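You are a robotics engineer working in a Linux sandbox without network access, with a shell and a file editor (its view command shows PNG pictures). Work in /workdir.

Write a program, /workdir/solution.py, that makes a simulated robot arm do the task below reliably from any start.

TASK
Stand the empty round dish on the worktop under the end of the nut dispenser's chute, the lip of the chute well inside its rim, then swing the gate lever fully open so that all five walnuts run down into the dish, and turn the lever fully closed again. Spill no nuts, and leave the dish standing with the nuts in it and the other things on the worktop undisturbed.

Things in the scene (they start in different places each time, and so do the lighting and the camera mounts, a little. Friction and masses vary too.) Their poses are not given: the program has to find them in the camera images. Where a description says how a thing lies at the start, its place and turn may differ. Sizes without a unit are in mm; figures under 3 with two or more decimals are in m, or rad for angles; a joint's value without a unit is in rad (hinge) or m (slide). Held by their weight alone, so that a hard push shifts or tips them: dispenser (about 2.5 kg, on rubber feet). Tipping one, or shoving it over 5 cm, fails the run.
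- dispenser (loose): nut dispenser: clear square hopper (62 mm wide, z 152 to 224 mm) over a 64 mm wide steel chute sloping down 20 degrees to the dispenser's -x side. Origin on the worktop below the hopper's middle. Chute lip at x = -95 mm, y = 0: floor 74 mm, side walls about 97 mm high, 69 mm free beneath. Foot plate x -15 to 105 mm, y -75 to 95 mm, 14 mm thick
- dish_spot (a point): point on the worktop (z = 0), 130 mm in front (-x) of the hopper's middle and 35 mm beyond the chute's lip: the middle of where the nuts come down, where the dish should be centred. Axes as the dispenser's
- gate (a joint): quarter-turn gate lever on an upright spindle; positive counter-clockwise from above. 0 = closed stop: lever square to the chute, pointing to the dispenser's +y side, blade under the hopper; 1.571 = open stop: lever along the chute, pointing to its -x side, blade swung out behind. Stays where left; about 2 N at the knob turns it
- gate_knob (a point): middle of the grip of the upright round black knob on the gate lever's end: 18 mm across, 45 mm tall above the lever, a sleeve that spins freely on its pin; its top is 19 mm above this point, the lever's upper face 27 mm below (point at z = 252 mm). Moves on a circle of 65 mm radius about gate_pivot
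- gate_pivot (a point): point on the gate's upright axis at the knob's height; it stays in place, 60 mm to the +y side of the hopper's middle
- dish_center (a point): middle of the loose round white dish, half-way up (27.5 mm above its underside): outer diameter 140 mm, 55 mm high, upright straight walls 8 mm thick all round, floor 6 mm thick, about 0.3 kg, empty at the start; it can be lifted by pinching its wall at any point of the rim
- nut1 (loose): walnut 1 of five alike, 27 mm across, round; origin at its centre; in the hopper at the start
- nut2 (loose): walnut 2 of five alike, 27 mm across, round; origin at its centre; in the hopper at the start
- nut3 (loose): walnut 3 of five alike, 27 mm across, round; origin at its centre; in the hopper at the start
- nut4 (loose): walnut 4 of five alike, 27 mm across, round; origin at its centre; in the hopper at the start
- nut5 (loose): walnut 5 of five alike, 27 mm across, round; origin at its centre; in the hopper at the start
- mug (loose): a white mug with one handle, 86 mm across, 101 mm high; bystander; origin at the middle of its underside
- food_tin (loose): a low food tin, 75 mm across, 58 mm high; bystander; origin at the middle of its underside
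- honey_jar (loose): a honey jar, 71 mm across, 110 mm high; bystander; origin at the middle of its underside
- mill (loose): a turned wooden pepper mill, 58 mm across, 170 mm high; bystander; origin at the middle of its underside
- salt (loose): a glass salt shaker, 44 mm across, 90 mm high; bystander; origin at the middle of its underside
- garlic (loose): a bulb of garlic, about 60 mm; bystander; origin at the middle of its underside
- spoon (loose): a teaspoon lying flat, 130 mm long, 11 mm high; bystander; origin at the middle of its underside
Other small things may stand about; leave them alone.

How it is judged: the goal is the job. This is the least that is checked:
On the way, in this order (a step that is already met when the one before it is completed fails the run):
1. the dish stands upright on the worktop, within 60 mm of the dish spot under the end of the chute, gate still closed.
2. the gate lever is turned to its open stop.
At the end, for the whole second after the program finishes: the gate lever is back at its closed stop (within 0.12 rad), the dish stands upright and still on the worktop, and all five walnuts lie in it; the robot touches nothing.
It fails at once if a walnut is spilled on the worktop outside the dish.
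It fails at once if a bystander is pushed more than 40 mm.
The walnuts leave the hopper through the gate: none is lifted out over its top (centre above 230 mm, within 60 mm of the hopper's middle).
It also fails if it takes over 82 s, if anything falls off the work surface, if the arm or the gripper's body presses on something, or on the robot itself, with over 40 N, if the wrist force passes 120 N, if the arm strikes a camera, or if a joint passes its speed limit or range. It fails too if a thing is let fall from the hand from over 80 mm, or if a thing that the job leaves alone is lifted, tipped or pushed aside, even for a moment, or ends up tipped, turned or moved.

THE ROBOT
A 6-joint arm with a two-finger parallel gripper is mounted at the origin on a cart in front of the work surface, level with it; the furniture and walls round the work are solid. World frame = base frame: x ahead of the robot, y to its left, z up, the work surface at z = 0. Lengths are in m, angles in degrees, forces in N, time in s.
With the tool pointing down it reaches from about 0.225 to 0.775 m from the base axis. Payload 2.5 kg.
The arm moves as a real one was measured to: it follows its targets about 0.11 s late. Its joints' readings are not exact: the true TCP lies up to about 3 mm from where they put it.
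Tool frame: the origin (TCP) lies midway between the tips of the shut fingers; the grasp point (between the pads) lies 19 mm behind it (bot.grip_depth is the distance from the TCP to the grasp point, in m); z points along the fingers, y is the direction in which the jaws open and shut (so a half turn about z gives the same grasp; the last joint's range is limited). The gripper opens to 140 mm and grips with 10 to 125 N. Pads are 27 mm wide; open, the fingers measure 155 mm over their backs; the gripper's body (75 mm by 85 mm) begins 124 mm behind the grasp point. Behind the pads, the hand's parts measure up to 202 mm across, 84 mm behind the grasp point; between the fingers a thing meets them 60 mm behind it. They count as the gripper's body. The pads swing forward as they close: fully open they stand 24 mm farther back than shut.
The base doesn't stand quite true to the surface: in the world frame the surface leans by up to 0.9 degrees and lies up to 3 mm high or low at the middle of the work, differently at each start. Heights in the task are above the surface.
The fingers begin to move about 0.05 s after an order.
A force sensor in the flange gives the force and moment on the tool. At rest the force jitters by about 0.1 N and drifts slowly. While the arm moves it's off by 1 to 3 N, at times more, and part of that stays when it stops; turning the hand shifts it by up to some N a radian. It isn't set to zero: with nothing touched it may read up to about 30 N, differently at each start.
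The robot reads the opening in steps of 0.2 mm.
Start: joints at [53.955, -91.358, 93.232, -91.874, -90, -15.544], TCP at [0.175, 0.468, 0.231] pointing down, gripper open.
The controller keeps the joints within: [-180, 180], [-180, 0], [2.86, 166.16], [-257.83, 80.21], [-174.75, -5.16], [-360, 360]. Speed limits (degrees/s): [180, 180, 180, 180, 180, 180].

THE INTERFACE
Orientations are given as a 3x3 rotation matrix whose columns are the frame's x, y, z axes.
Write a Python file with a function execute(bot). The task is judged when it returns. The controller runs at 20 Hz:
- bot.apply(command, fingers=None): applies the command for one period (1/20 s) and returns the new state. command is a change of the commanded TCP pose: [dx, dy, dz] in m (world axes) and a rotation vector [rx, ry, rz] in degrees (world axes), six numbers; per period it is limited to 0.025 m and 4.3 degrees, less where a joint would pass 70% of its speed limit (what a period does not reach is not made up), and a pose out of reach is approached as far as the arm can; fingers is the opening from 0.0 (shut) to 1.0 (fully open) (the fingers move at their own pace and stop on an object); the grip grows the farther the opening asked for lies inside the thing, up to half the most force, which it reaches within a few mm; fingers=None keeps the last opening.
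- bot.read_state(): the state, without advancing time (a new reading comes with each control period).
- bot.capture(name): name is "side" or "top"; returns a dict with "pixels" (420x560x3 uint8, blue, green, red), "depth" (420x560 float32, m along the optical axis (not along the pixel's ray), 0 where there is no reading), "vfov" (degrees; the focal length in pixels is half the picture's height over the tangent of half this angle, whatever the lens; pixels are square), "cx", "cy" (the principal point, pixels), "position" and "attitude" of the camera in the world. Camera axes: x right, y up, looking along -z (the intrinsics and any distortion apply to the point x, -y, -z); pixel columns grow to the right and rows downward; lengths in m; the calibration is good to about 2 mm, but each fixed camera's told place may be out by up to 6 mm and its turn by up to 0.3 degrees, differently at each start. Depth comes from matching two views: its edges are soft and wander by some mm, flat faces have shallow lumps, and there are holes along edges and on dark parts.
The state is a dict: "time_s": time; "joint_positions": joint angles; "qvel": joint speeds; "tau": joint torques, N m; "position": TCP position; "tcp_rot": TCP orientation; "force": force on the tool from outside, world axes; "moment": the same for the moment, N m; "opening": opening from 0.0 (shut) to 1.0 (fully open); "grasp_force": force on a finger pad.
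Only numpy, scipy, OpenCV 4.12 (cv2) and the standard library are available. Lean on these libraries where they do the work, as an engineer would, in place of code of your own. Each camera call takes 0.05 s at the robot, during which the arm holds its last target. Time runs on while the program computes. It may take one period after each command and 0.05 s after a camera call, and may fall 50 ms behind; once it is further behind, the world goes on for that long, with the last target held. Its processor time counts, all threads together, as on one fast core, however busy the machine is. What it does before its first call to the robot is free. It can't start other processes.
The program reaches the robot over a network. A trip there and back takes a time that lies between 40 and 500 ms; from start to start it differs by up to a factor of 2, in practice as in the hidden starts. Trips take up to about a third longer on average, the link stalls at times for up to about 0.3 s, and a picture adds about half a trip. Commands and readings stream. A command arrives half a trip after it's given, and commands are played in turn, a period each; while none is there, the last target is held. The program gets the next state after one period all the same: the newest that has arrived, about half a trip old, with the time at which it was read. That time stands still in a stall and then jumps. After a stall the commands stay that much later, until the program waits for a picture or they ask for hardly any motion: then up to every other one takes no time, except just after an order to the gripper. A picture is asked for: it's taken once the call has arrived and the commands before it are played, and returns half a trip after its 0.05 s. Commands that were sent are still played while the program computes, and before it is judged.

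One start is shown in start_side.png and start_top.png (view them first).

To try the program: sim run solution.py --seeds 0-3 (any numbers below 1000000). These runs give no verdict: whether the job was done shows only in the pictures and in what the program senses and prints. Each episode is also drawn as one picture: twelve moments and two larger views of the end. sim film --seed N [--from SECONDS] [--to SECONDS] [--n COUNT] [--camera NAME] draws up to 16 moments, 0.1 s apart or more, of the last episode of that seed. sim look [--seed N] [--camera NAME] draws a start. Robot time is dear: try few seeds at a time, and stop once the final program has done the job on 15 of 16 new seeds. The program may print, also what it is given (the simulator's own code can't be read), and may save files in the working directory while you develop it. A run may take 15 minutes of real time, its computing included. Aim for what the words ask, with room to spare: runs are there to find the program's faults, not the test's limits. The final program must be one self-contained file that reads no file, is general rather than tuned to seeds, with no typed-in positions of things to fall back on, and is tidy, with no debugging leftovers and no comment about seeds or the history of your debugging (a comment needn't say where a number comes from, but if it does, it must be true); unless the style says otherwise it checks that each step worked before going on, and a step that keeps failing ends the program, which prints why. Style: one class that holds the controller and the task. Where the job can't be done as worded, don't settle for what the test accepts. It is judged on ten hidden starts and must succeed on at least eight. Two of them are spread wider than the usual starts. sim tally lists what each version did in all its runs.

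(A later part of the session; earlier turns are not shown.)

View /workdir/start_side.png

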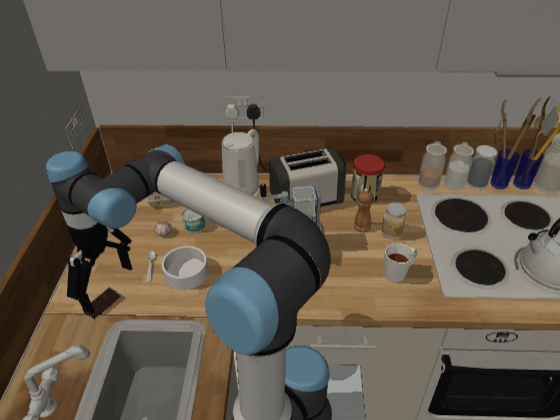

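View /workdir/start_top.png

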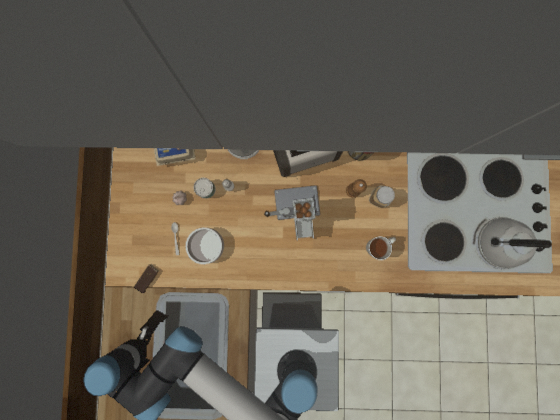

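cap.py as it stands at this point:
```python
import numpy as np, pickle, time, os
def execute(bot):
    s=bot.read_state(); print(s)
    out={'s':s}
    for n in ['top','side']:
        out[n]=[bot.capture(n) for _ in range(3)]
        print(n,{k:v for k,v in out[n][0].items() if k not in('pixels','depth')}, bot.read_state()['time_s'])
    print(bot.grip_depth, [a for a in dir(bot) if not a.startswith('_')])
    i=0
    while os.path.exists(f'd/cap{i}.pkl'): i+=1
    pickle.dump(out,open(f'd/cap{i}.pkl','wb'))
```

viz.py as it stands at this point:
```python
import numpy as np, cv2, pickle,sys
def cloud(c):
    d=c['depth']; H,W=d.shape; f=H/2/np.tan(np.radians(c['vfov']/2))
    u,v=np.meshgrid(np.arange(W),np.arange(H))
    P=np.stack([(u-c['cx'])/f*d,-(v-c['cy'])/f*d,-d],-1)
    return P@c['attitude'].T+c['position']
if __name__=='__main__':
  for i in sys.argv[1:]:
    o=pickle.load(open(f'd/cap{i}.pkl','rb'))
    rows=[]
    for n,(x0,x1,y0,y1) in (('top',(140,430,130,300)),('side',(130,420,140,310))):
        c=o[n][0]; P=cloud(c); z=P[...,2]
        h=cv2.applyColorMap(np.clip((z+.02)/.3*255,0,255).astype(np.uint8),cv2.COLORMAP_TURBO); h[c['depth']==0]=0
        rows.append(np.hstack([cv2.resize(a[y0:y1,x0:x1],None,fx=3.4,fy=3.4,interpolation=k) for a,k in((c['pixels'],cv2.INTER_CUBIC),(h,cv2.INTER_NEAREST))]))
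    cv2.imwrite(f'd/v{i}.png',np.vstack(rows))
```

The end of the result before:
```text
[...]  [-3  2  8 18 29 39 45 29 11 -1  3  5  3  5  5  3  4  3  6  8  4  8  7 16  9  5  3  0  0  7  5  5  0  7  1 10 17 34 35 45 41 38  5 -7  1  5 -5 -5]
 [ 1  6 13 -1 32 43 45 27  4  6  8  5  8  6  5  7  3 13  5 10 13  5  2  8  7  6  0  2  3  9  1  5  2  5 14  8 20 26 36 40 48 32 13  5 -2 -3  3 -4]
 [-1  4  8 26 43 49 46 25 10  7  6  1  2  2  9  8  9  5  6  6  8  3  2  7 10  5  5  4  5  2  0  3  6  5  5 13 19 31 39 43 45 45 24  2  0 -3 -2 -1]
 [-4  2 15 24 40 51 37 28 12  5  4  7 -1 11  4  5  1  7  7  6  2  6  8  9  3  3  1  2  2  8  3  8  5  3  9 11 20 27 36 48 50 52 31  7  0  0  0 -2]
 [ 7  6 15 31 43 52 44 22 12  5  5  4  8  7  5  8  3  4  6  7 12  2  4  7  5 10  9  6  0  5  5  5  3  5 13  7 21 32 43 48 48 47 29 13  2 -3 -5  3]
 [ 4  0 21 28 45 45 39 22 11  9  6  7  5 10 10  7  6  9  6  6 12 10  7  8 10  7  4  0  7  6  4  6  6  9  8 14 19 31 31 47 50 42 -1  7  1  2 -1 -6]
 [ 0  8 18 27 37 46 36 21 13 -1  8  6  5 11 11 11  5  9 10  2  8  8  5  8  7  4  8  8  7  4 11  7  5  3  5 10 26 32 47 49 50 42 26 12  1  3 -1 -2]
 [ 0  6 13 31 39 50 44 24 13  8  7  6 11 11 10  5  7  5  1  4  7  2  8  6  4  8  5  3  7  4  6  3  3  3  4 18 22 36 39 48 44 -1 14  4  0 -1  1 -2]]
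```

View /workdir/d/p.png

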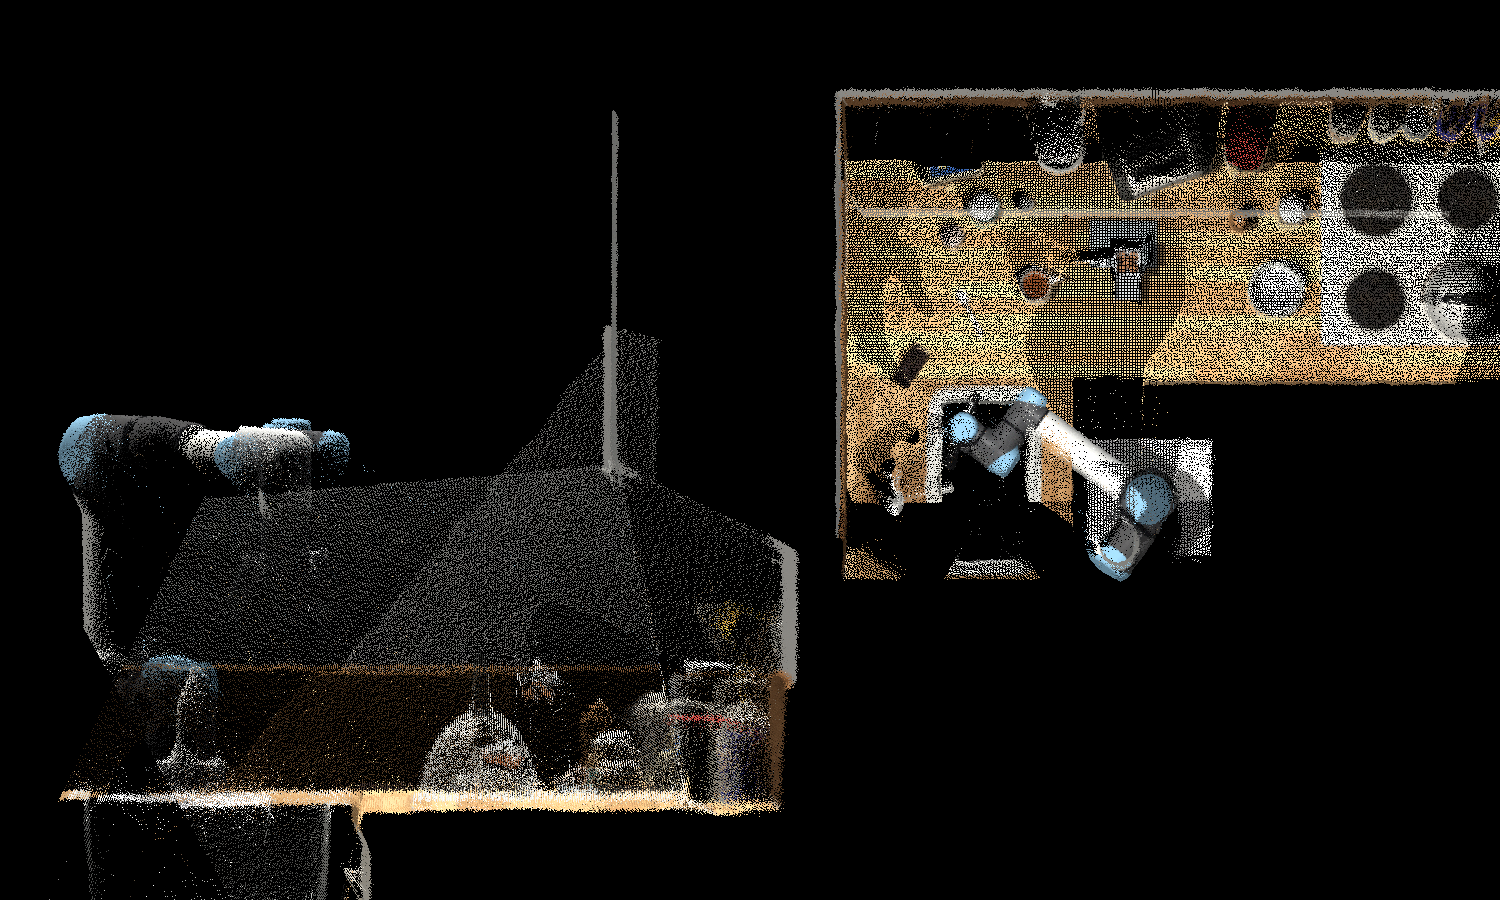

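```bash
cd /workdir; cat > cap.py <<'E'
import pickle, os
def execute(bot):
    out={'s':bot.read_state(),'top':[bot.capture('top') for _ in range(3)]}
    print(bot.read_state()['time_s'])
    i=0
    while os.path.exists(f'd/cap{i}.pkl'): i+=1
    pickle.dump(out,open(f'd/cap{i}.pkl','wb'))
E
for s in 3 8 11 12 14 18 19 20; do sim run cap.py --seeds $s | grep -v -e peaks -e printed; done; ls d
```

```bash
cd /workdir; cat > an2.py <<'E'
from viz import *
np.set_printoptions(precision=3,suppress=True,linewidth=250)
ims=[]
for i in range(10):
    o=pickle.load(open(f'd/cap{i}.pkl','rb'))
    D=np.ma.masked_equal([k['depth'] for k in o['top']],0).mean(0).filled(0)
    c=dict(o['top'][0],depth=D);P=cloud(c)
    m=(D>0)&(P[...,0]>.33)&(P[...,0]<.78)&(P[...,1]>-.35)&(P[...,1]<.55)&(abs(P[...,2])<.025)
    Q=P[m]
    for t in (.02,.008,.005,.005):
        A=np.c_[Q[:,0]-.55,Q[:,1],np.ones(len(Q))]
        k=np.ones(len(Q),bool) if t==.02 else abs(A@p-Q[:,2])<t
        p=np.linalg.lstsq(A[k],Q[k,2],rcond=None)[0]
    r=P[...,2]-(p[0]*(P[...,0]-.55)+p[1]*P[...,1]+p[2])
    kn=P[(D>0)&(r>.245)&(r<.29)&(P[...,0]>.35)&(P[...,0]<.76)&(abs(P[...,1])<.45)]
    cab=P[(D>0)&(P[...,2]>.45)&(P[...,2]<1)&(P[...,0]>.55)&(abs(P[...,1])<.4)]
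    print(i,np.degrees(p[:2]),p[2],np.median(kn,0),len(kn),np.percentile(cab[:,0],[5,50]),np.percentile(cab[:,2],[.5,2]))
    h=cv2.applyColorMap(np.clip((r+.01)/.02*255,0,255).astype(np.uint8),cv2.COLORMAP_TURBO)
    ims.append(cv2.resize(h[135:300,110:430],None,fx=2,fy=2))
cv2.imwrite('d/m.png',np.vstack([np.hstack(ims[k:k+3]) for k in range(0,9,3)]))
E
python3 an2.py
```

View /workdir/d/m.png

```text
seed 3: ran (2.12 s)
    0.75
1 run
seed 8: ran (2.19 s)
    0.8167
1 run
seed 11: ran (1.96 s)
    0.6
1 run
seed 12: ran (2.25 s)
    0.8417
1 run
seed 14: ran (2.17 s)
    0.8
1 run
seed 18: ran (1.87 s)
    0.525
1 run
seed 19: ran (2.25 s)
    0.875
1 run
seed 20: ran (1.87 s)
    0.5
1 run
cap0.pkl
cap1.pkl
cap2.pkl
cap3.pkl
cap4.pkl
cap5.pkl
cap6.pkl
cap7.pkl
cap8.pkl
cap9.pkl
m.png
p.png
v0.png
v1.png
```

```text
0 [-0.774  0.15 ] -0.001055684980356367 [0.556 0.239 0.259] 13 [0.723 0.727] [0.561 0.591]
1 [-0.087  0.481] 0.002922787773286838 [0.593 0.18  0.258] 12 [0.721 0.723] [0.558 0.595]
2 [0.704 0.028] -0.006110792009555245 [ 0.65  -0.046  0.256] 13 [0.706 0.708] [0.562 0.592]
3 [-0.381 -0.073] 0.0028047338119783407 [0.476 0.236 0.258] 14 [0.721 0.723] [0.555 0.592]
4 [ 0.088 -0.339] -0.006357187290064214 [ 0.696 -0.019  0.256] 11 [0.708 0.709] [0.554 0.588]
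5 [ 0.722 -0.298] 0.0033896696925673434 [0.5   0.292 0.258] 12 [0.705 0.708] [0.558 0.595]
6 [ 0.293 -0.34 ] 0.0021369359515878514 [ 0.484 -0.023  0.262] 13 [0.71  0.712] [0.562 0.597]
7 [0.682 0.312] -0.009594428557772084 [0.49  0.219 0.252] 9 [0.71  0.712] [0.557 0.589]
8 [0.534 0.586] 0.002111132262003008 [0.645 0.271 0.264] 12 [0.711 0.713] [0.554 0.593]
9 [ 0.382 -0.765] 0.008118474080304958 [0.544 0.063 0.261] 8 [0.708 0.71 ] [0.559 0.599]
```

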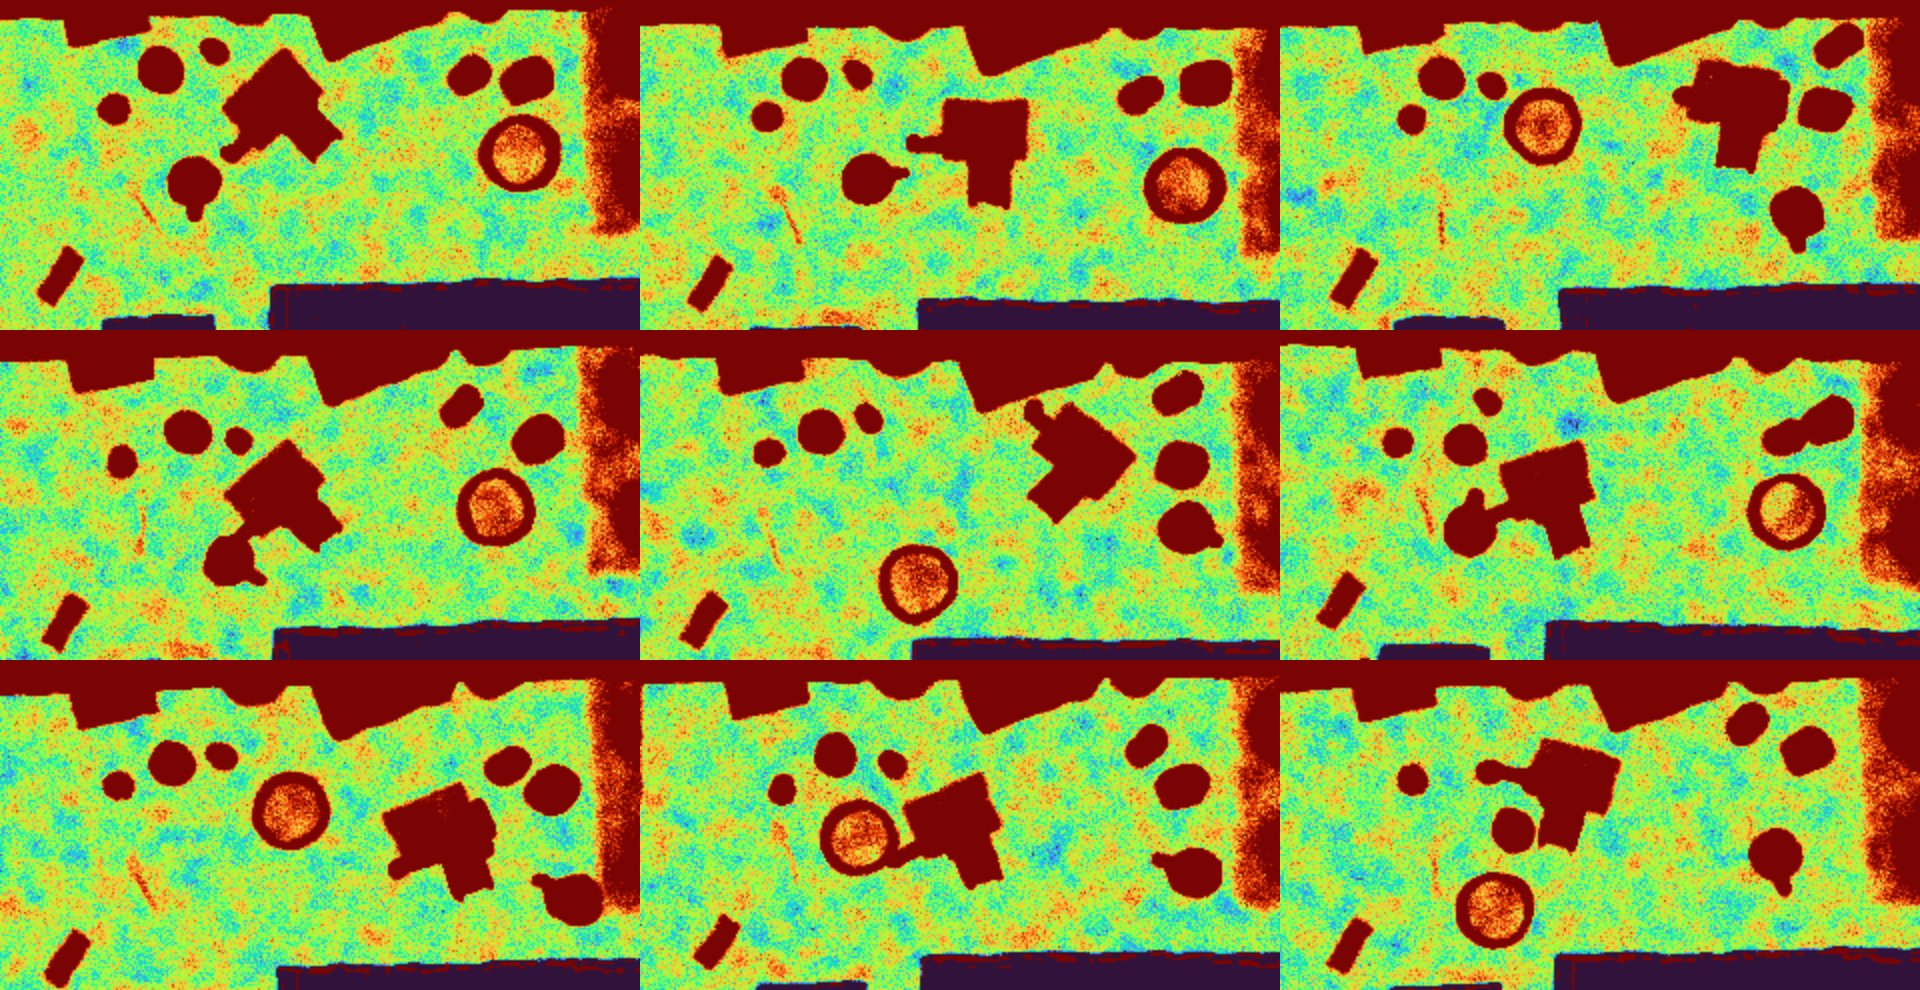

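```bash
cd /workdir; cat > solution.py <<'E'
"""Stand the dish under the nut dispenser's chute, open the gate, and close it again.

All geometry is in the work frame: the base frame levelled to the worktop. A hand pose is
(x, y, z, heading, lean): the TCP, the direction in which the jaws open, and how far the
top of the hand leans back (to -x) to keep the wrist off the wall cabinets. Units are m,
rad, N and s.
"""
import itertools

import cv2
import numpy as np
from scipy import ndimage
from scipy.optimize import least_squares
from scipy.spatial.transform import Rotation
from scipy.special import expit

PERIOD = 0.05
TIME_LIMIT = 82.0

# Hand
STROKE = 0.140
JAW_GAP = 0.050                 # opening with which the dish's wall and the knob are straddled
WRIST_ROOM = 0.08               # least distance from the tool axis to the cabinets' front
TRAVEL_Z = 0.31
LOOKOUT = (0.27, 0.17)          # TCP place at which the arm hides nothing from the top camera
# Parts of the half-shut hand: (half size across the jaws, along them, from, to above the TCP)
HAND_PARTS = ((0.014, 0.040, 0.000, 0.060), (0.022, 0.077, 0.060, 0.145),
              (0.045, 0.068, 0.145, 0.410))

# Dish
DISH_RADIUS, DISH_HEIGHT, DISH_WALL = 0.070, 0.055, 0.008
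RIM_RADIUS = DISH_RADIUS - DISH_WALL / 2
PINCH_Z = 0.021                 # height of the TCP above the dish's underside
HOVER = 0.007                   # half the room between the dish and the chute

# Dispenser, in its own frame
SPOT = np.array([-0.130, 0.0])
PIVOT = np.array([0.0, 0.060])
LEVER_LENGTH, KNOB_RADIUS, KNOB_Z = 0.065, 0.009, 0.252
KNOB_OVERLAP = 0.012            # how far the TCP reaches below the knob's middle
OPEN, CLOSED = np.pi / 2, 0.0
# Boxes (x from, to, y from, to, z from, to); the first is the chute's free end
CHUTE = (-0.095, -0.031, -0.032, 0.032, 0.069, 0.115)
BODY = ((-0.015, 0.105, -0.075, 0.095, 0.0, 0.014),       # foot plate
        (-0.033, 0.033, -0.033, 0.033, 0.090, 0.224),     # hopper
        (-0.015, 0.048, -0.058, -0.040, 0.0, 0.224),      # post
        (-0.018, 0.018, 0.033, 0.078, 0.0, 0.228))        # spindle and bearings
LEVER = (-0.009, 0.009, 0.060, 0.134, 0.210, 0.225)
KNOB = (-0.009, 0.009, 0.116, 0.134, 0.225, 0.271)

# Planning
CELL = 0.005
AMPLE, TIGHT = 0.035, 0.010     # clearance beyond which more is no better, and the least accepted
VERTICAL_WEIGHT = 3.0           # heights are known better than places, so a gap in z counts more


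class NutDispensing:
    """The controller and the task."""

    def __init__(self, bot):
        self.bot = bot
        self.state = bot.read_state()
        self.level = np.eye(3)              # work frame to base frame
        self.camera_origin = np.zeros(3)    # the work frame's origin as the camera has it
        self.arm_origin = np.zeros(3)       # and as the arm has it
        self.sent = (self.state["position"].copy(), self.state["tcp_rot"].copy())
        self.pose = None
        self.dispenser = None               # x, y, yaw
        self.dish = None                    # x, y
        self.cabinet = None                 # x of the front, z of the underside
        self.obstacles = None               # upright columns: x, y, z from, z to

    # ------------------------------------------------------------------ task

    def run(self):
        self.survey()
        self.place_dish()
        self.pour()
        self.shut()
        self.say("done: the nuts are in the dish and the gate is closed")

    def survey(self):
        """Find the worktop, the cabinets, the dispenser, the dish and everything else."""
        for attempt in range(3):
            frames = self.photograph(3)
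            self.level_worktop(frames)
            view = self.interpret(frames)
            self.dispenser = self.find_dispenser(view)
            self.dish = self.find_dish(view)
            if self.dispenser is not None and self.dish is not None:
                break
        else:
            raise RuntimeError("cannot find the dispenser and the dish")
        self.cabinet = self.find_cabinet(view)
        self.obstacles = self.map_obstacles(view)
        position, rotation = self.sent
        jaws = self.level.T @ rotation[:, 1]
        self.pose = np.r_[(position - self.arm_origin) @ self.level,
                          np.arctan2(jaws[1], jaws[0]), 0.0]
        self.say(f"dispenser at {self.dispenser.round(3)}, dish at {self.dish.round(3)}")

    def place_dish(self):
        """Carry the dish to the spot, then check by camera that it stands there."""
        spot = self.from_dispenser(SPOT)
        for attempt in range(2):
            side, carry, entry, turns = self.plan_transfer(spot)
            if self.pinch_dish(self.hand_on_dish((*self.dish, 0.0, side), turns)):
                break
            view = self.look()
            self.dish = self.find_dish(view)
            if self.dish is None:
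                raise RuntimeError("lost sight of the dish")
            self.obstacles = self.map_obstacles(view)
        else:
            raise RuntimeError("cannot get hold of the dish")

        hand = self.hand_on_dish(carry, turns)
        self.move(hand[0], speed=0.15)
        self.move(*hand[1:], speed=0.22, turn_rate=1.0)
        self.settle()
        if not self.holds_wall():
            raise RuntimeError("the dish slipped out of the fingers")
        hand = self.hand_on_dish(entry, turns)
        self.move(hand[0], speed=0.12)
        self.move(hand[1], speed=0.06, force_limit=10.0)
        self.set_down()

        view = self.look()
        seen = self.find_dish(view)
        if seen is None or np.linalg.norm(seen - spot) > 0.025:
            raise RuntimeError(f"the dish does not stand under the chute (seen at {seen})")
        # The arm has put the dish on `spot`: where it is seen shows the camera's offset.
        self.arm_origin += self.level @ np.r_[spot - seen, 0.0]
        self.pose[:2] -= spot - seen
        self.dish = seen
        self.say(f"dish placed, {np.round(1000 * (seen - spot), 1)} mm from the spot")
        self.lever = self.lever_angle(view)

    def pour(self):
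        """Open the gate, and check that it is open and that the nuts have left."""
        for attempt in range(2):
            self.swing_lever(OPEN)
            view = self.look()
            self.lever = self.lever_angle(view)
            left = self.nuts_left(view)
            self.say(f"lever at {self.lever:.2f} rad, nuts left: {left}")
            if abs(self.lever - OPEN) < 0.15 and not left:
                return
        raise RuntimeError("the gate did not open or the nuts did not run out")

    def shut(self):
        """Close the gate, and check the result."""
        for attempt in range(2):
            self.swing_lever(CLOSED)
            view = self.look()
            self.lever = self.lever_angle(view)
            self.say(f"lever at {self.lever:.2f} rad")
            if abs(self.lever - CLOSED) < 0.12:
                return
        raise RuntimeError("the gate did not close")

    def say(self, text):
        print(f"{self.state['time_s']:5.1f} s  {text}")

    # ------------------------------------------------------------------ handling

    def pinch_dish(self, grasp):
        """Straddle the dish's wall from above and pinch it; False, hand raised, if missed."""
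        above = np.r_[grasp[:2], TRAVEL_Z, grasp[3:]]
        self.open_to(JAW_GAP)
        self.travel(above)
        self.move(grasp + [0, 0, 0.06, 0, 0], speed=0.25)
        self.move(grasp, speed=0.06, force_limit=12.0)
        self.open_to(0.0, seconds=1.0)
        self.settle()
        if self.holds_wall():
            return True
        self.open_to(JAW_GAP, seconds=0.6)
        self.move(above)
        return False

    def holds_wall(self):
        return 0.004 < self.state["opening"] * STROKE < 0.016 and self.state["grasp_force"] > 5

    def set_down(self):
        """Lower the hovering dish until the worktop takes its weight, and let go."""
        self.feel(np.array([0.0, 0.0, -1.0]), reach=HOVER + 0.006, rise=3.0)
        self.open_to(0.030, seconds=1.0)
        self.move(np.r_[self.pose[:2], TRAVEL_Z, self.pose[3:]], speed=0.25)

    def swing_lever(self, stop):
        """Straddle the knob and push it round with one pad until the stop is felt."""
        sense = 1.0 if stop == OPEN else -1.0
        slack = sense * (JAW_GAP / 2 - KNOB_RADIUS)
        short = stop - sense * 0.006 / LEVER_LENGTH
        start = self.lever if sense * (short - self.lever) > 0 else short
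        straddle = self.hand_on_knob(self.lever, 0.0)
        self.open_to(JAW_GAP)
        self.travel(self.backed_off(straddle))
        self.move(straddle, speed=0.07, force_limit=10.0)
        arc = [self.hand_on_knob(angle, slack) for angle in np.linspace(start, short, 25)]
        self.move(*arc, speed=0.035, force_limit=12.0)
        felt = self.feel(np.r_[sense * self.lever_tangent(stop), 0.0], reach=0.016, rise=3.0)
        self.say(f"stop felt: {felt}")
        free = self.pose - np.r_[slack * self.lever_tangent(stop), 0, 0, 0]
        self.move(free, speed=0.06)
        self.move(self.backed_off(free), speed=0.15)

    def lever_tangent(self, angle):
        """The direction in which the knob moves as the gate opens."""
        return -self.unit(self.dispenser[2] + angle)

    def hand_on_knob(self, angle, lead):
        """Hand pose with the jaws along the knob's path, their middle `lead` ahead of it."""
        knob = self.from_dispenser(PIVOT + LEVER_LENGTH * self.unit(angle + np.pi / 2))
        x, y = knob + lead * self.lever_tangent(angle)
        front, underside = self.cabinet
        lean = max(0.0, np.arctan2(x + WRIST_ROOM - front, underside - KNOB_Z))
        return np.array([x + KNOB_OVERLAP * np.sin(lean), y, KNOB_Z - KNOB_OVERLAP * np.cos(lean),
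                         self.dispenser[2] + angle, lean])

    @staticmethod
    def backed_off(pose):
        """The pose drawn back along the tool axis to the travelling height."""
        rise = TRAVEL_Z - pose[2]
        return pose + [-rise * np.tan(pose[4]), 0, rise, 0, 0]

    def hand_on_dish(self, dish, turns=0):
        """Hand poses for dish poses (x, y, z of the underside, side on which it is pinched)."""
        dish = np.asarray(dish, float)
        side = dish[..., 3]
        return np.stack([dish[..., 0] + RIM_RADIUS * np.cos(side),
                         dish[..., 1] + RIM_RADIUS * np.sin(side),
                         dish[..., 2] + PINCH_Z, side + turns * np.pi, 0 * side], axis=-1)

    # ------------------------------------------------------------------ planning

    def plan_transfer(self, spot):
        """Choose the side to pinch, the carry and the way in under the chute.

        Returns the side, the dish poses of the carry and of the entry, and the half turns
        between the side and the hand's heading.
        """
        facing = self.dispenser[2] + np.pi
        entries = []
        for way, side in itertools.product(np.radians(np.arange(-75, 76, 15)),
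                                           np.radians(np.arange(-75, 76, 25))):
            stage = spot + (0.060 + 0.045 * abs(np.sin(way))) * self.unit(facing + way)
            path = [(*stage, TRAVEL_Z, facing + side), (*stage, HOVER, facing + side),
                    (*spot, HOVER, facing + side)]
            score = self.clearance(path, step=0.04, open_at=path[-1])
            entries.append((score - 0.003 * (abs(way) + abs(side)), score, path[1:]))
        _, entry_room, entry = max(entries, key=lambda option: option[0])
        stage, last_side = np.array(entry[0][:2]), entry[0][3]

        picks = []
        for turn in np.radians(np.arange(-165, 181, 15)):
            score = self.clearance([], open_at=(*self.dish, 0.0, last_side + turn))
            picks.append((score - 0.003 * abs(turn), score, last_side + turn))
        _, pick_room, side = max(picks)

        carries = []
        for height, bow in itertools.product((0.045, 0.09, 0.135, 0.20, 0.30),
                                             (0.0, 0.05, 0.10, 0.16)):
            via = (self.dish + stage) / 2 - [bow, 0.0]
            path = [(*self.dish, height, side), (*via, height, (side + last_side) / 2),
                    (*stage, height, last_side)]
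            score = min(self.clearance(path),
                        self.clearance([(*self.dish, 0.045, side), path[0]]) + TIGHT)
            carries.append((score - 0.02 * (height + bow), score, path))
        _, carry_room, carry = max(carries, key=lambda option: option[0])

        room = np.array([pick_room, carry_room, entry_room])
        self.say(f"clearance to pick, carry and enter: {np.round(1000 * room)} mm")
        if room.min() < TIGHT:
            raise RuntimeError("no clear way for the dish")
        turns = -round(((side + last_side) / 2) / np.pi)
        return side, carry, entry, turns

    def clearance(self, path, step=0.025, open_at=None):
        """Least gap, up to AMPLE, for dish and hand along a path of dish poses.

        `open_at` is a dish pose from which the empty hand also goes straight up.
        """
        dish = np.zeros((0, 4))
        for a, b in zip(path, path[1:]):
            span = np.linalg.norm(np.subtract(b, a) * [1, 1, 1, DISH_RADIUS])
            dish = np.vstack([dish, np.linspace(a, b, 2 + int(span / step))])
        hand = self.hand_on_dish(dish if open_at is None else np.vstack([dish, open_at]))
        reach = np.hypot(hand[:, 0], hand[:, 1])
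        gaps = [AMPLE, reach.min() - 0.225, 0.775 - reach.max(),
                self.cabinet[0] - WRIST_ROOM + AMPLE - hand[:, 0].max()]
        near = self.obstacles[np.all((self.obstacles[:, :2] > hand[:, :2].min(0) - 0.175) &
                                     (self.obstacles[:, :2] < hand[:, :2].max(0) + 0.175), axis=1)]
        x, y, low, high = near.T

        def gap(across, bottom, top):
            vertical = np.maximum(np.maximum(bottom - high, low - top), 0)
            return np.hypot(np.maximum(across, 0), VERTICAL_WEIGHT * vertical).min(initial=AMPLE)

        gaps.append(gap(np.hypot(x - dish[:, :1], y - dish[:, 1:2]) - DISH_RADIUS,
                        dish[:, 2:3], dish[:, 2:3] + DISH_HEIGHT))
        dx, dy, z = x - hand[:, :1], y - hand[:, 1:2], hand[:, 2:3]
        cos, sin = np.cos(hand[:, 3:4]), np.sin(hand[:, 3:4])
        along, sideways = abs(dx * cos + dy * sin), abs(dy * cos - dx * sin)
        for half_width, half_span, bottom, top in HAND_PARTS:
            across = np.hypot(np.maximum(along - half_span, 0), np.maximum(sideways - half_width, 0))
            gaps.append(gap(across, z + bottom, z + HAND_PARTS[-1][3]))
        return min(gaps)

    # ------------------------------------------------------------------ perception

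    def photograph(self, count):
        frames = [self.bot.capture("top") for _ in range(count)]
        self.state = self.bot.read_state()
        return frames

    def look(self):
        """Take the arm out of the top camera's way and look."""
        self.travel(np.r_[LOOKOUT, TRAVEL_Z, self.pose[3], 0.0])
        self.hold(0.15)
        return self.interpret(self.photograph(2))

    def interpret(self, frames):
        """Average the frames into a view: eye, rays and points (NaN in holes), and colours."""
        first = frames[0]
        depths = np.array([frame["depth"] for frame in frames])
        readings = (depths > 0).sum(0)
        depth = np.where(readings > 0, depths.sum(0) / np.maximum(readings, 1), np.nan)
        focal = depth.shape[0] / 2 / np.tan(np.radians(first["vfov"]) / 2)
        row, column = np.indices(depth.shape)
        rays = np.dstack([(column - first["cx"]) / focal, (first["cy"] - row) / focal,
                          -np.ones(depth.shape)]) @ (first["attitude"].T @ self.level)
        eye = (first["position"] - self.camera_origin) @ self.level
        points = eye + rays * depth[..., None]
        pixels = np.mean([frame["pixels"] for frame in frames], axis=0).astype(np.uint8)
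        in_reach = (np.hypot(points[..., 0], points[..., 1]) < 0.9) & (points[..., 0] > 0.28)
        return {"eye": eye, "rays": rays, "points": points,
                "hsv": cv2.cvtColor(pixels, cv2.COLOR_BGR2HSV),
                "work": in_reach & (points[..., 2] > -0.03) & (points[..., 2] < 0.30)}

    def level_worktop(self, frames):
        """Set the work frame from a plane fitted to the worktop."""
        self.level, self.camera_origin = np.eye(3), np.zeros(3)
        view = self.interpret(frames)
        points = view["points"][view["work"]]
        design = np.c_[points[:, :2], np.ones(len(points))]
        plane = np.zeros(3)
        for band in (0.025, 0.010, 0.006, 0.005):
            flat = abs(design @ plane - points[:, 2]) < band
            plane = np.linalg.lstsq(design[flat], points[flat, 2], rcond=None)[0]
        self.level = Rotation.from_rotvec([plane[1], -plane[0], 0.0]).as_matrix()
        self.camera_origin = np.array([0.0, 0.0, plane[2]])
        # The worktop's middle is nearer to z = 0 than the camera can tell.
        self.arm_origin = self.camera_origin - [0.0, 0.0, 0.85 * points[flat, 2].mean()]

    @staticmethod
    def find_cabinet(view):
        x, y, z = view["points"].reshape(-1, 3).T
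        face = (z > 0.40) & (z < 0.90) & (x > 0.5) & (abs(y) < 0.4)
        if face.sum() < 200:
            raise RuntimeError("cannot see the wall cabinets")
        return np.percentile(x[face], 10), np.percentile(z[face], 0.5) - 0.02

    @staticmethod
    def height_map(points):
        """Highest point in each cell of a grid, gaps closed, and the place of cell (0, 0)."""
        corner = points[:, :2].min(0) - 0.16
        cells = np.round((points[:, :2] - corner) / CELL).astype(int)
        heights = np.zeros(cells.max(0) + 33, np.float32)
        np.maximum.at(heights, tuple(cells.T), points[:, 2])
        return ndimage.grey_closing(heights, size=2), corner

    @staticmethod
    def best_match(image, template, corner):
        """Score and place of the template's middle where it correlates best with the image."""
        scores = cv2.matchTemplate(image.astype(np.float32), template.astype(np.float32),
                                   cv2.TM_CCORR)
        cell = np.array(np.unravel_index(scores.argmax(), scores.shape))
        return scores.max(), corner + CELL * (cell + len(template) // 2)

    def find_dish(self, view):
        """Centre of the dish: a ring of the dish's height round a low floor. None if absent."""
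        points = view["points"][view["work"]]
        heights, corner = self.height_map(points)
        radius = CELL * np.hypot(*np.mgrid[-16:17, -16:17])
        ring, floor = abs(radius - RIM_RADIUS) < 0.005, radius < 0.050
        low_wall = (heights > 0.025) & (heights < 0.070)
        score, centre = self.best_match(low_wall, ring / ring.sum() - floor / floor.sum(), corner)
        if score < 0.4:
            return None
        wall = points[(points[:, 2] > 0.028) & (points[:, 2] < 0.060), :2]
        wall = wall[abs(np.linalg.norm(wall - centre, axis=1) - RIM_RADIUS) < 0.015]
        return least_squares(lambda c: np.linalg.norm(wall - c, axis=1) - RIM_RADIUS, centre,
                             loss="cauchy", f_scale=0.004).x

    def find_dispenser(self, view):
        """Pose (x, y, yaw) of the dispenser with its gate closed. None if absent."""
        heights, corner = self.height_map(view["points"][view["work"]])
        grid = CELL * np.moveaxis(np.mgrid[-30:31, -30:31], 0, -1)
        image = np.clip(heights, 0.0, 0.2)
        matches = []
        for yaw in np.radians(np.arange(-90, 91, 6)):
            local = self.turned(grid, -yaw)
            model = np.zeros(grid.shape[:2])
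            for box in (*BODY, CHUTE, LEVER):
                model = np.maximum(model, min(box[5], 0.2) * (self.outside(local, box) < 0))
            around = ndimage.binary_dilation(model > 0.05, iterations=4)
            score, place = self.best_match(image, (model - model[around].mean()) * around, corner)
            matches.append((score, *place, yaw))
        guess = np.array(max(matches)[1:])

        local = self.turned(view["points"][..., :2] - guess[:2], -guess[2])
        patch = view["work"] & (self.outside(local, (-0.12, 0.07, -0.08, 0.155)) < 0)
        rays, seen = view["rays"][patch], view["points"][patch, 2]
        fit = least_squares(lambda pose: self.render(view["eye"], rays, pose) - seen, guess,
                            loss="cauchy", f_scale=0.03, x_scale=[0.01, 0.01, 0.1], max_nfev=25)
        raised = seen + fit.fun > 0.06
        self.fit_quality = np.mean(abs(fit.fun[raised]) < 0.03)
        return fit.x if np.mean(abs(fit.fun[raised]) < 0.03) > 0.5 else None

    def render(self, eye, rays, pose):
        """The height, soft-edged, at which each ray would meet a dispenser at this pose."""
        plate, hopper, post, spindle = BODY
        slices = ((plate, 0.014), (post, 0.07), (CHUTE, 0.088), (post, 0.14), (hopper, 0.16),
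                  (hopper, 0.195), (post, 0.21), (spindle, 0.215), (LEVER, 0.222), (KNOB, 0.262))
        start = self.turned(eye[:2] - pose[:2], -pose[2])
        slope = self.turned(rays[:, :2] / rays[:, 2:], -pose[2])
        height = np.zeros(len(rays))
        for box, z in slices:
            height += (z - height) * expit(-self.outside(start + slope * (z - eye[2]), box) / 0.002)
        return height

    def map_obstacles(self, view):
        """Everything on the worktop but the dish, as upright columns."""
        points = view["points"].copy()
        # Things too flat for the depth picture show as colourless patches on the wood.
        saturation = view["hsv"][..., 1]
        pale = saturation < 0.4 * np.median(saturation[view["work"]])
        points[pale, 2] = np.maximum(points[pale, 2], 0.012)
        points = points[view["work"] & (points[..., 2] >= 0.012)]

        local = self.to_dispenser(points[:, :2])
        boxes = (*BODY, CHUTE, LEVER, KNOB)
        known = np.any([self.outside(local, box) < 0.014 for box in boxes[1:]], axis=0)
        known |= (self.outside(local, boxes[0]) < 0.010) & (points[:, 2] < 0.03)
        known |= ((np.linalg.norm(points[:, :2] - self.dish, axis=1) < DISH_RADIUS + 0.016) &
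                  (points[:, 2] < DISH_HEIGHT + 0.01))
        heights, corner = self.height_map(points[~known])
        cells = np.argwhere(heights > 0)
        columns = [np.c_[corner + CELL * cells, np.zeros(len(cells)), heights[heights > 0]]]
        for x0, x1, y0, y1, low, high in boxes:
            outline = np.array([(x0, y0), (x1, y0), (x1, y1), (x0, y1), (x0, y0)])
            edge = np.linspace(outline[:-1], outline[1:], 12).reshape(-1, 2)
            columns.append(np.c_[self.from_dispenser(edge), np.tile([low, high], (len(edge), 1))])
        return np.vstack(columns).astype(np.float32)

    def lever_angle(self, view):
        """The gate's angle, from the lever and knob standing out round the pivot."""
        points = view["points"][view["work"]]
        arm = self.to_dispenser(points[:, :2]) - PIVOT
        angle = np.arctan2(-arm[:, 0], arm[:, 1])
        radius = np.linalg.norm(arm, axis=1)
        lever = ((points[:, 2] > 0.205) & (radius > 0.04) & (radius < 0.08) &
                 (angle > CLOSED - 0.4) & (angle < OPEN + 0.3))
        if lever.sum() < 6:
            raise RuntimeError("cannot see the gate lever")
        return float(np.average(angle[lever], weights=points[lever, 2] - 0.2))

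    def nuts_left(self, view):
        """Whether there is anything nut-brown in the hopper or on the chute."""
        eye, rays, hsv = view["eye"], view["rays"], view["hsv"]
        brown = (hsv[..., 0] < 20) & (hsv[..., 1] > 110) & (hsv[..., 2] > 25)
        counts = []
        for area, z in (((-0.022, 0.022, -0.022, 0.022), 0.165), ((-0.088, -0.03, -0.022, 0.022), 0.10)):
            local = self.to_dispenser(eye[:2] + rays[..., :2] * ((z - eye[2]) / rays[..., 2:]))
            counts.append(int(brown[self.outside(local, area) < 0].sum()))
        self.counts = counts
        return max(counts) > 15

    # ------------------------------------------------------------------ geometry

    @staticmethod
    def unit(angle):
        return np.array([np.cos(angle), np.sin(angle)])

    @staticmethod
    def turned(xy, angle):
        return xy @ np.array([[np.cos(angle), np.sin(angle)], [-np.sin(angle), np.cos(angle)]])

    @staticmethod
    def outside(xy, box):
        """How far points lie outside a box's outline; negative within."""
        x, y = xy[..., 0], xy[..., 1]
        return np.maximum(np.maximum(box[0] - x, x - box[1]), np.maximum(box[2] - y, y - box[3]))

    def from_dispenser(self, xy):
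        return self.dispenser[:2] + self.turned(xy, self.dispenser[2])

    def to_dispenser(self, xy):
        return self.turned(xy - self.dispenser[:2], -self.dispenser[2])

    # ------------------------------------------------------------------ controller

    def command(self, pose):
        """Send one period's command, to this hand pose."""
        heading, lean = pose[3:]
        jaws = np.r_[self.unit(heading), 0.0]
        down = np.array([0.0, 0.0, -1.0])
        rotation = (self.level @ Rotation.from_rotvec([0.0, -lean, 0.0]).as_matrix()
                    @ np.c_[np.cross(jaws, down), jaws, down])
        position = self.arm_origin + self.level @ pose[:3]
        turn = Rotation.from_matrix(rotation @ self.sent[1].T).as_rotvec(degrees=True)
        self.state = self.bot.apply(np.r_[position - self.sent[0], turn], self.fingers)
        self.sent, self.pose = (position, rotation), np.array(pose)

    def hold(self, seconds):
        """Stand still; returns the mean force meanwhile."""
        forces = []
        for _ in range(round(seconds / PERIOD)):
            self.command(self.pose)
            forces.append(self.state["force"])
        return np.mean(forces, axis=0) if forces else self.state["force"]

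    def open_to(self, gap, seconds=0.0):
        self.fingers = gap / STROKE
        self.hold(seconds)

    def settle(self):
        """Wait until the arm reports that it stands where it was sent."""
        for _ in range(40):
            if (np.linalg.norm(self.state["position"] - self.sent[0]) < 0.001
                    and abs(self.state["qvel"]).max() < 0.5):
                return
            self.command(self.pose)
        raise RuntimeError("the arm does not reach its target")

    def move(self, *waypoints, speed=0.3, turn_rate=1.2, force_limit=25.0):
        """Move smoothly through the waypoints; stop and give up on an unexpected contact."""
        path = np.array([self.pose, *waypoints])
        legs = np.diff(path, axis=0)
        durations = np.maximum(np.linalg.norm(legs[:, :3], axis=1) / speed,
                               np.linalg.norm(legs[:, 3:], axis=1) / turn_rate)
        times = np.r_[0.0, np.cumsum(durations + 1e-6)]
        half_ramp = 3 if speed < 0.2 else 5
        ticks = PERIOD * np.arange(1 - half_ramp, np.ceil(times[-1] / PERIOD) + half_ramp + 1)
        poses = np.stack([np.interp(ticks, times, values) for values in path.T], axis=1)
        poses = ndimage.uniform_filter1d(poses, 2 * half_ramp + 1, axis=0, mode="nearest")
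        resting = self.state["force"]
        for index, pose in enumerate(poses):
            self.command(pose)
            if np.linalg.norm(self.state["force"] - resting) > force_limit:
                for back in poses[max(index - 15, 0):index][::-1]:
                    self.command(back)
                raise RuntimeError(f"the hand met something near {pose[:3].round(3)}")

    def travel(self, goal):
        """Go to a pose at the travelling height, keeping well out from the arm's own base."""
        waypoints = [goal]
        if self.pose[0] < LOOKOUT[0] - 0.05:
            self.move(np.r_[self.pose[:2], TRAVEL_Z, self.pose[3:]])
            waypoints.insert(0, np.r_[0.35, 0.30, TRAVEL_Z, (self.pose[3:] + goal[3:]) / 2])
        self.move(*waypoints, speed=0.35)

    def feel(self, direction, reach, rise):
        """Creep on until the force against the motion has risen; False if it never does."""
        self.settle()
        resting = self.hold(0.2)
        start = self.pose
        for distance in np.arange(0.0, reach, 0.004 * PERIOD):
            self.command(start + np.r_[distance * direction, 0, 0])
            if (resting - self.state["force"]) @ direction > rise:
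                touch = (self.state["position"] - self.arm_origin) @ self.level
                self.say(f"touch after {1000 * (touch - start[:3]) @ direction:.1f} mm")
                self.command(np.r_[touch, start[3:]])
                return True
        return False


def execute(bot):
    try:
        NutDispensing(bot).run()
    except RuntimeError as problem:
        print(f"stopped: {problem}")
E
sed -i 's/        self.pose = None/        self.pose = None\n        self.fingers = None\n        self.lever = CLOSED/' solution.py
cat > off.py <<'E'
import pickle,time,sys,glob,numpy as np,cv2
from solution import *
class B:
    def __init__(s,o): s.o=o; s.i=0
    def read_state(s): return s.o['s']
    def capture(s,n): s.i+=1; return s.o['top'][s.i%len(s.o['top'])]
def ortho(t,view,fr,z,R=.16,n=320):
    g=np.moveaxis(np.mgrid[R:-R:n*1j,R:-R:n*1j],0,-1)
    P=np.dstack([t.from_dispenser(g),np.full((n,n),z)])
    return cv2.remap(fr['pixels'],*proj(t,fr,P),cv2.INTER_CUBIC)
def proj(t,c,P):
    Q=(P@t.level.T+t.camera_origin-c['position'])@c['attitude']; f=210/np.tan(np.radians(c['vfov']/2))
    return (c['cx']+f*Q[...,0]/-Q[...,2]).astype('f4'),(c['cy']-f*Q[...,1]/-Q[...,2]).astype('f4')
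if __name__=='__main__':
  ims=[];maps=[];av=[]
  for f in sys.argv[1:] or sorted(glob.glob('d/cap*.pkl')):
    o=pickle.load(open(f,'rb')); t=NutDispensing(B(o)); t0=time.process_time(); t.survey(); t1=time.process_time()
    side,carry,entry,turns=t.plan_transfer(t.from_dispenser(SPOT)); t2=time.process_time()
    v=t.interpret(o['top']); t.nuts_left(v)
    print(f,f'{t1-t0:.2f} {t2-t1:.2f}',np.round(t.cabinet,3),'lever',round(t.lever_angle(v),3),getattr(t,'counts',0),getattr(t,'fit_quality',0),'h',carry[0][2])
    c=o['top'][0];K=8;u,w=proj(t,c,np.r_[t.dispenser[:2],.15]);u0,w0=int(u)-48,int(w)-36
    im=cv2.resize(c['pixels'][w0:w0+76,u0:u0+80],None,fx=6,fy=6,interpolation=cv2.INTER_CUBIC)
    for b,z in ((BODY[0],.014),((-.031,.031,-.031,.031),.224),(CHUTE,.09),(KNOB,.271)):
        p=t.from_dispenser(np.array([(b[0],b[2]),(b[1],b[2]),(b[1],b[3]),(b[0],b[3])]));u,w=proj(t,c,np.c_[p,[z]*4])
        cv2.polylines(im,[np.c_[(u-u0+.5)*6-.5,(w-w0+.5)*6-.5].round().astype(np.int32)],True,(0,0,255),1)
    ims.append(im)
    m=np.zeros((456,640,3),np.uint8);px=lambda p:(int(340-p[1]*600),int(560-p[0]*600))
    for x,y,l,h in t.obstacles: cv2.circle(m,px((x,y)),1,(int(min(255,60+h*900)),)*3,-1)
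    for p,col in [(q,(0,255,0)) for q in carry]+[(q,(0,128,255)) for q in entry]:
        cv2.circle(m,px(p),42,col,1);h=t.hand_on_dish(p);d=t.unit(h[3])*.077;cv2.line(m,px(h[:2]-d),px(h[:2]+d),col,2)
    cv2.putText(m,f'{f} h={carry[0][2]}',(5,445),0,.6,(255,255,255));maps.append(m)
  def tile(a,n): 
    a=a+[a[0]*0]*(-len(a)%n); return np.vstack([np.hstack(a[k:k+n]) for k in range(0,len(a),n)])
  cv2.imwrite('d/m.png',tile(ims,4));cv2.imwrite('d/p.png',tile(maps,3))
E
OMP_NUM_THREADS=1 python3 off.py
```

View /workdir/d/m.png

View /workdir/d/p.png

```text
  0.0 s  dispenser at [0.637 0.152 0.775], dish at [ 0.549 -0.287]
  0.0 s  clearance to pick, carry and enter: [35. 35. 21.] mm
d/cap0.pkl 0.14 0.11 [0.714 0.515] lever -0.014 [143, 0] 0.7420237010027347 h 0.135
  0.0 s  dispenser at [0.597 0.06  0.022], dish at [ 0.53  -0.314]
  0.0 s  clearance to pick, carry and enter: [35. 35.  0.] mm
Traceback (most recent call last):
  File "/workdir/off.py", line 18, in <module>
    side,carry,entry,turns=t.plan_transfer(t.from_dispenser(SPOT)); t2=time.process_time()
                           ~~~~~~~~~~~~~~~^^^^^^^^^^^^^^^^^^^^^^^^
  File "/workdir/solution.py", line 278, in plan_transfer
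    raise RuntimeError("no clear way for the dish")
RuntimeError: no clear way for the dish
```

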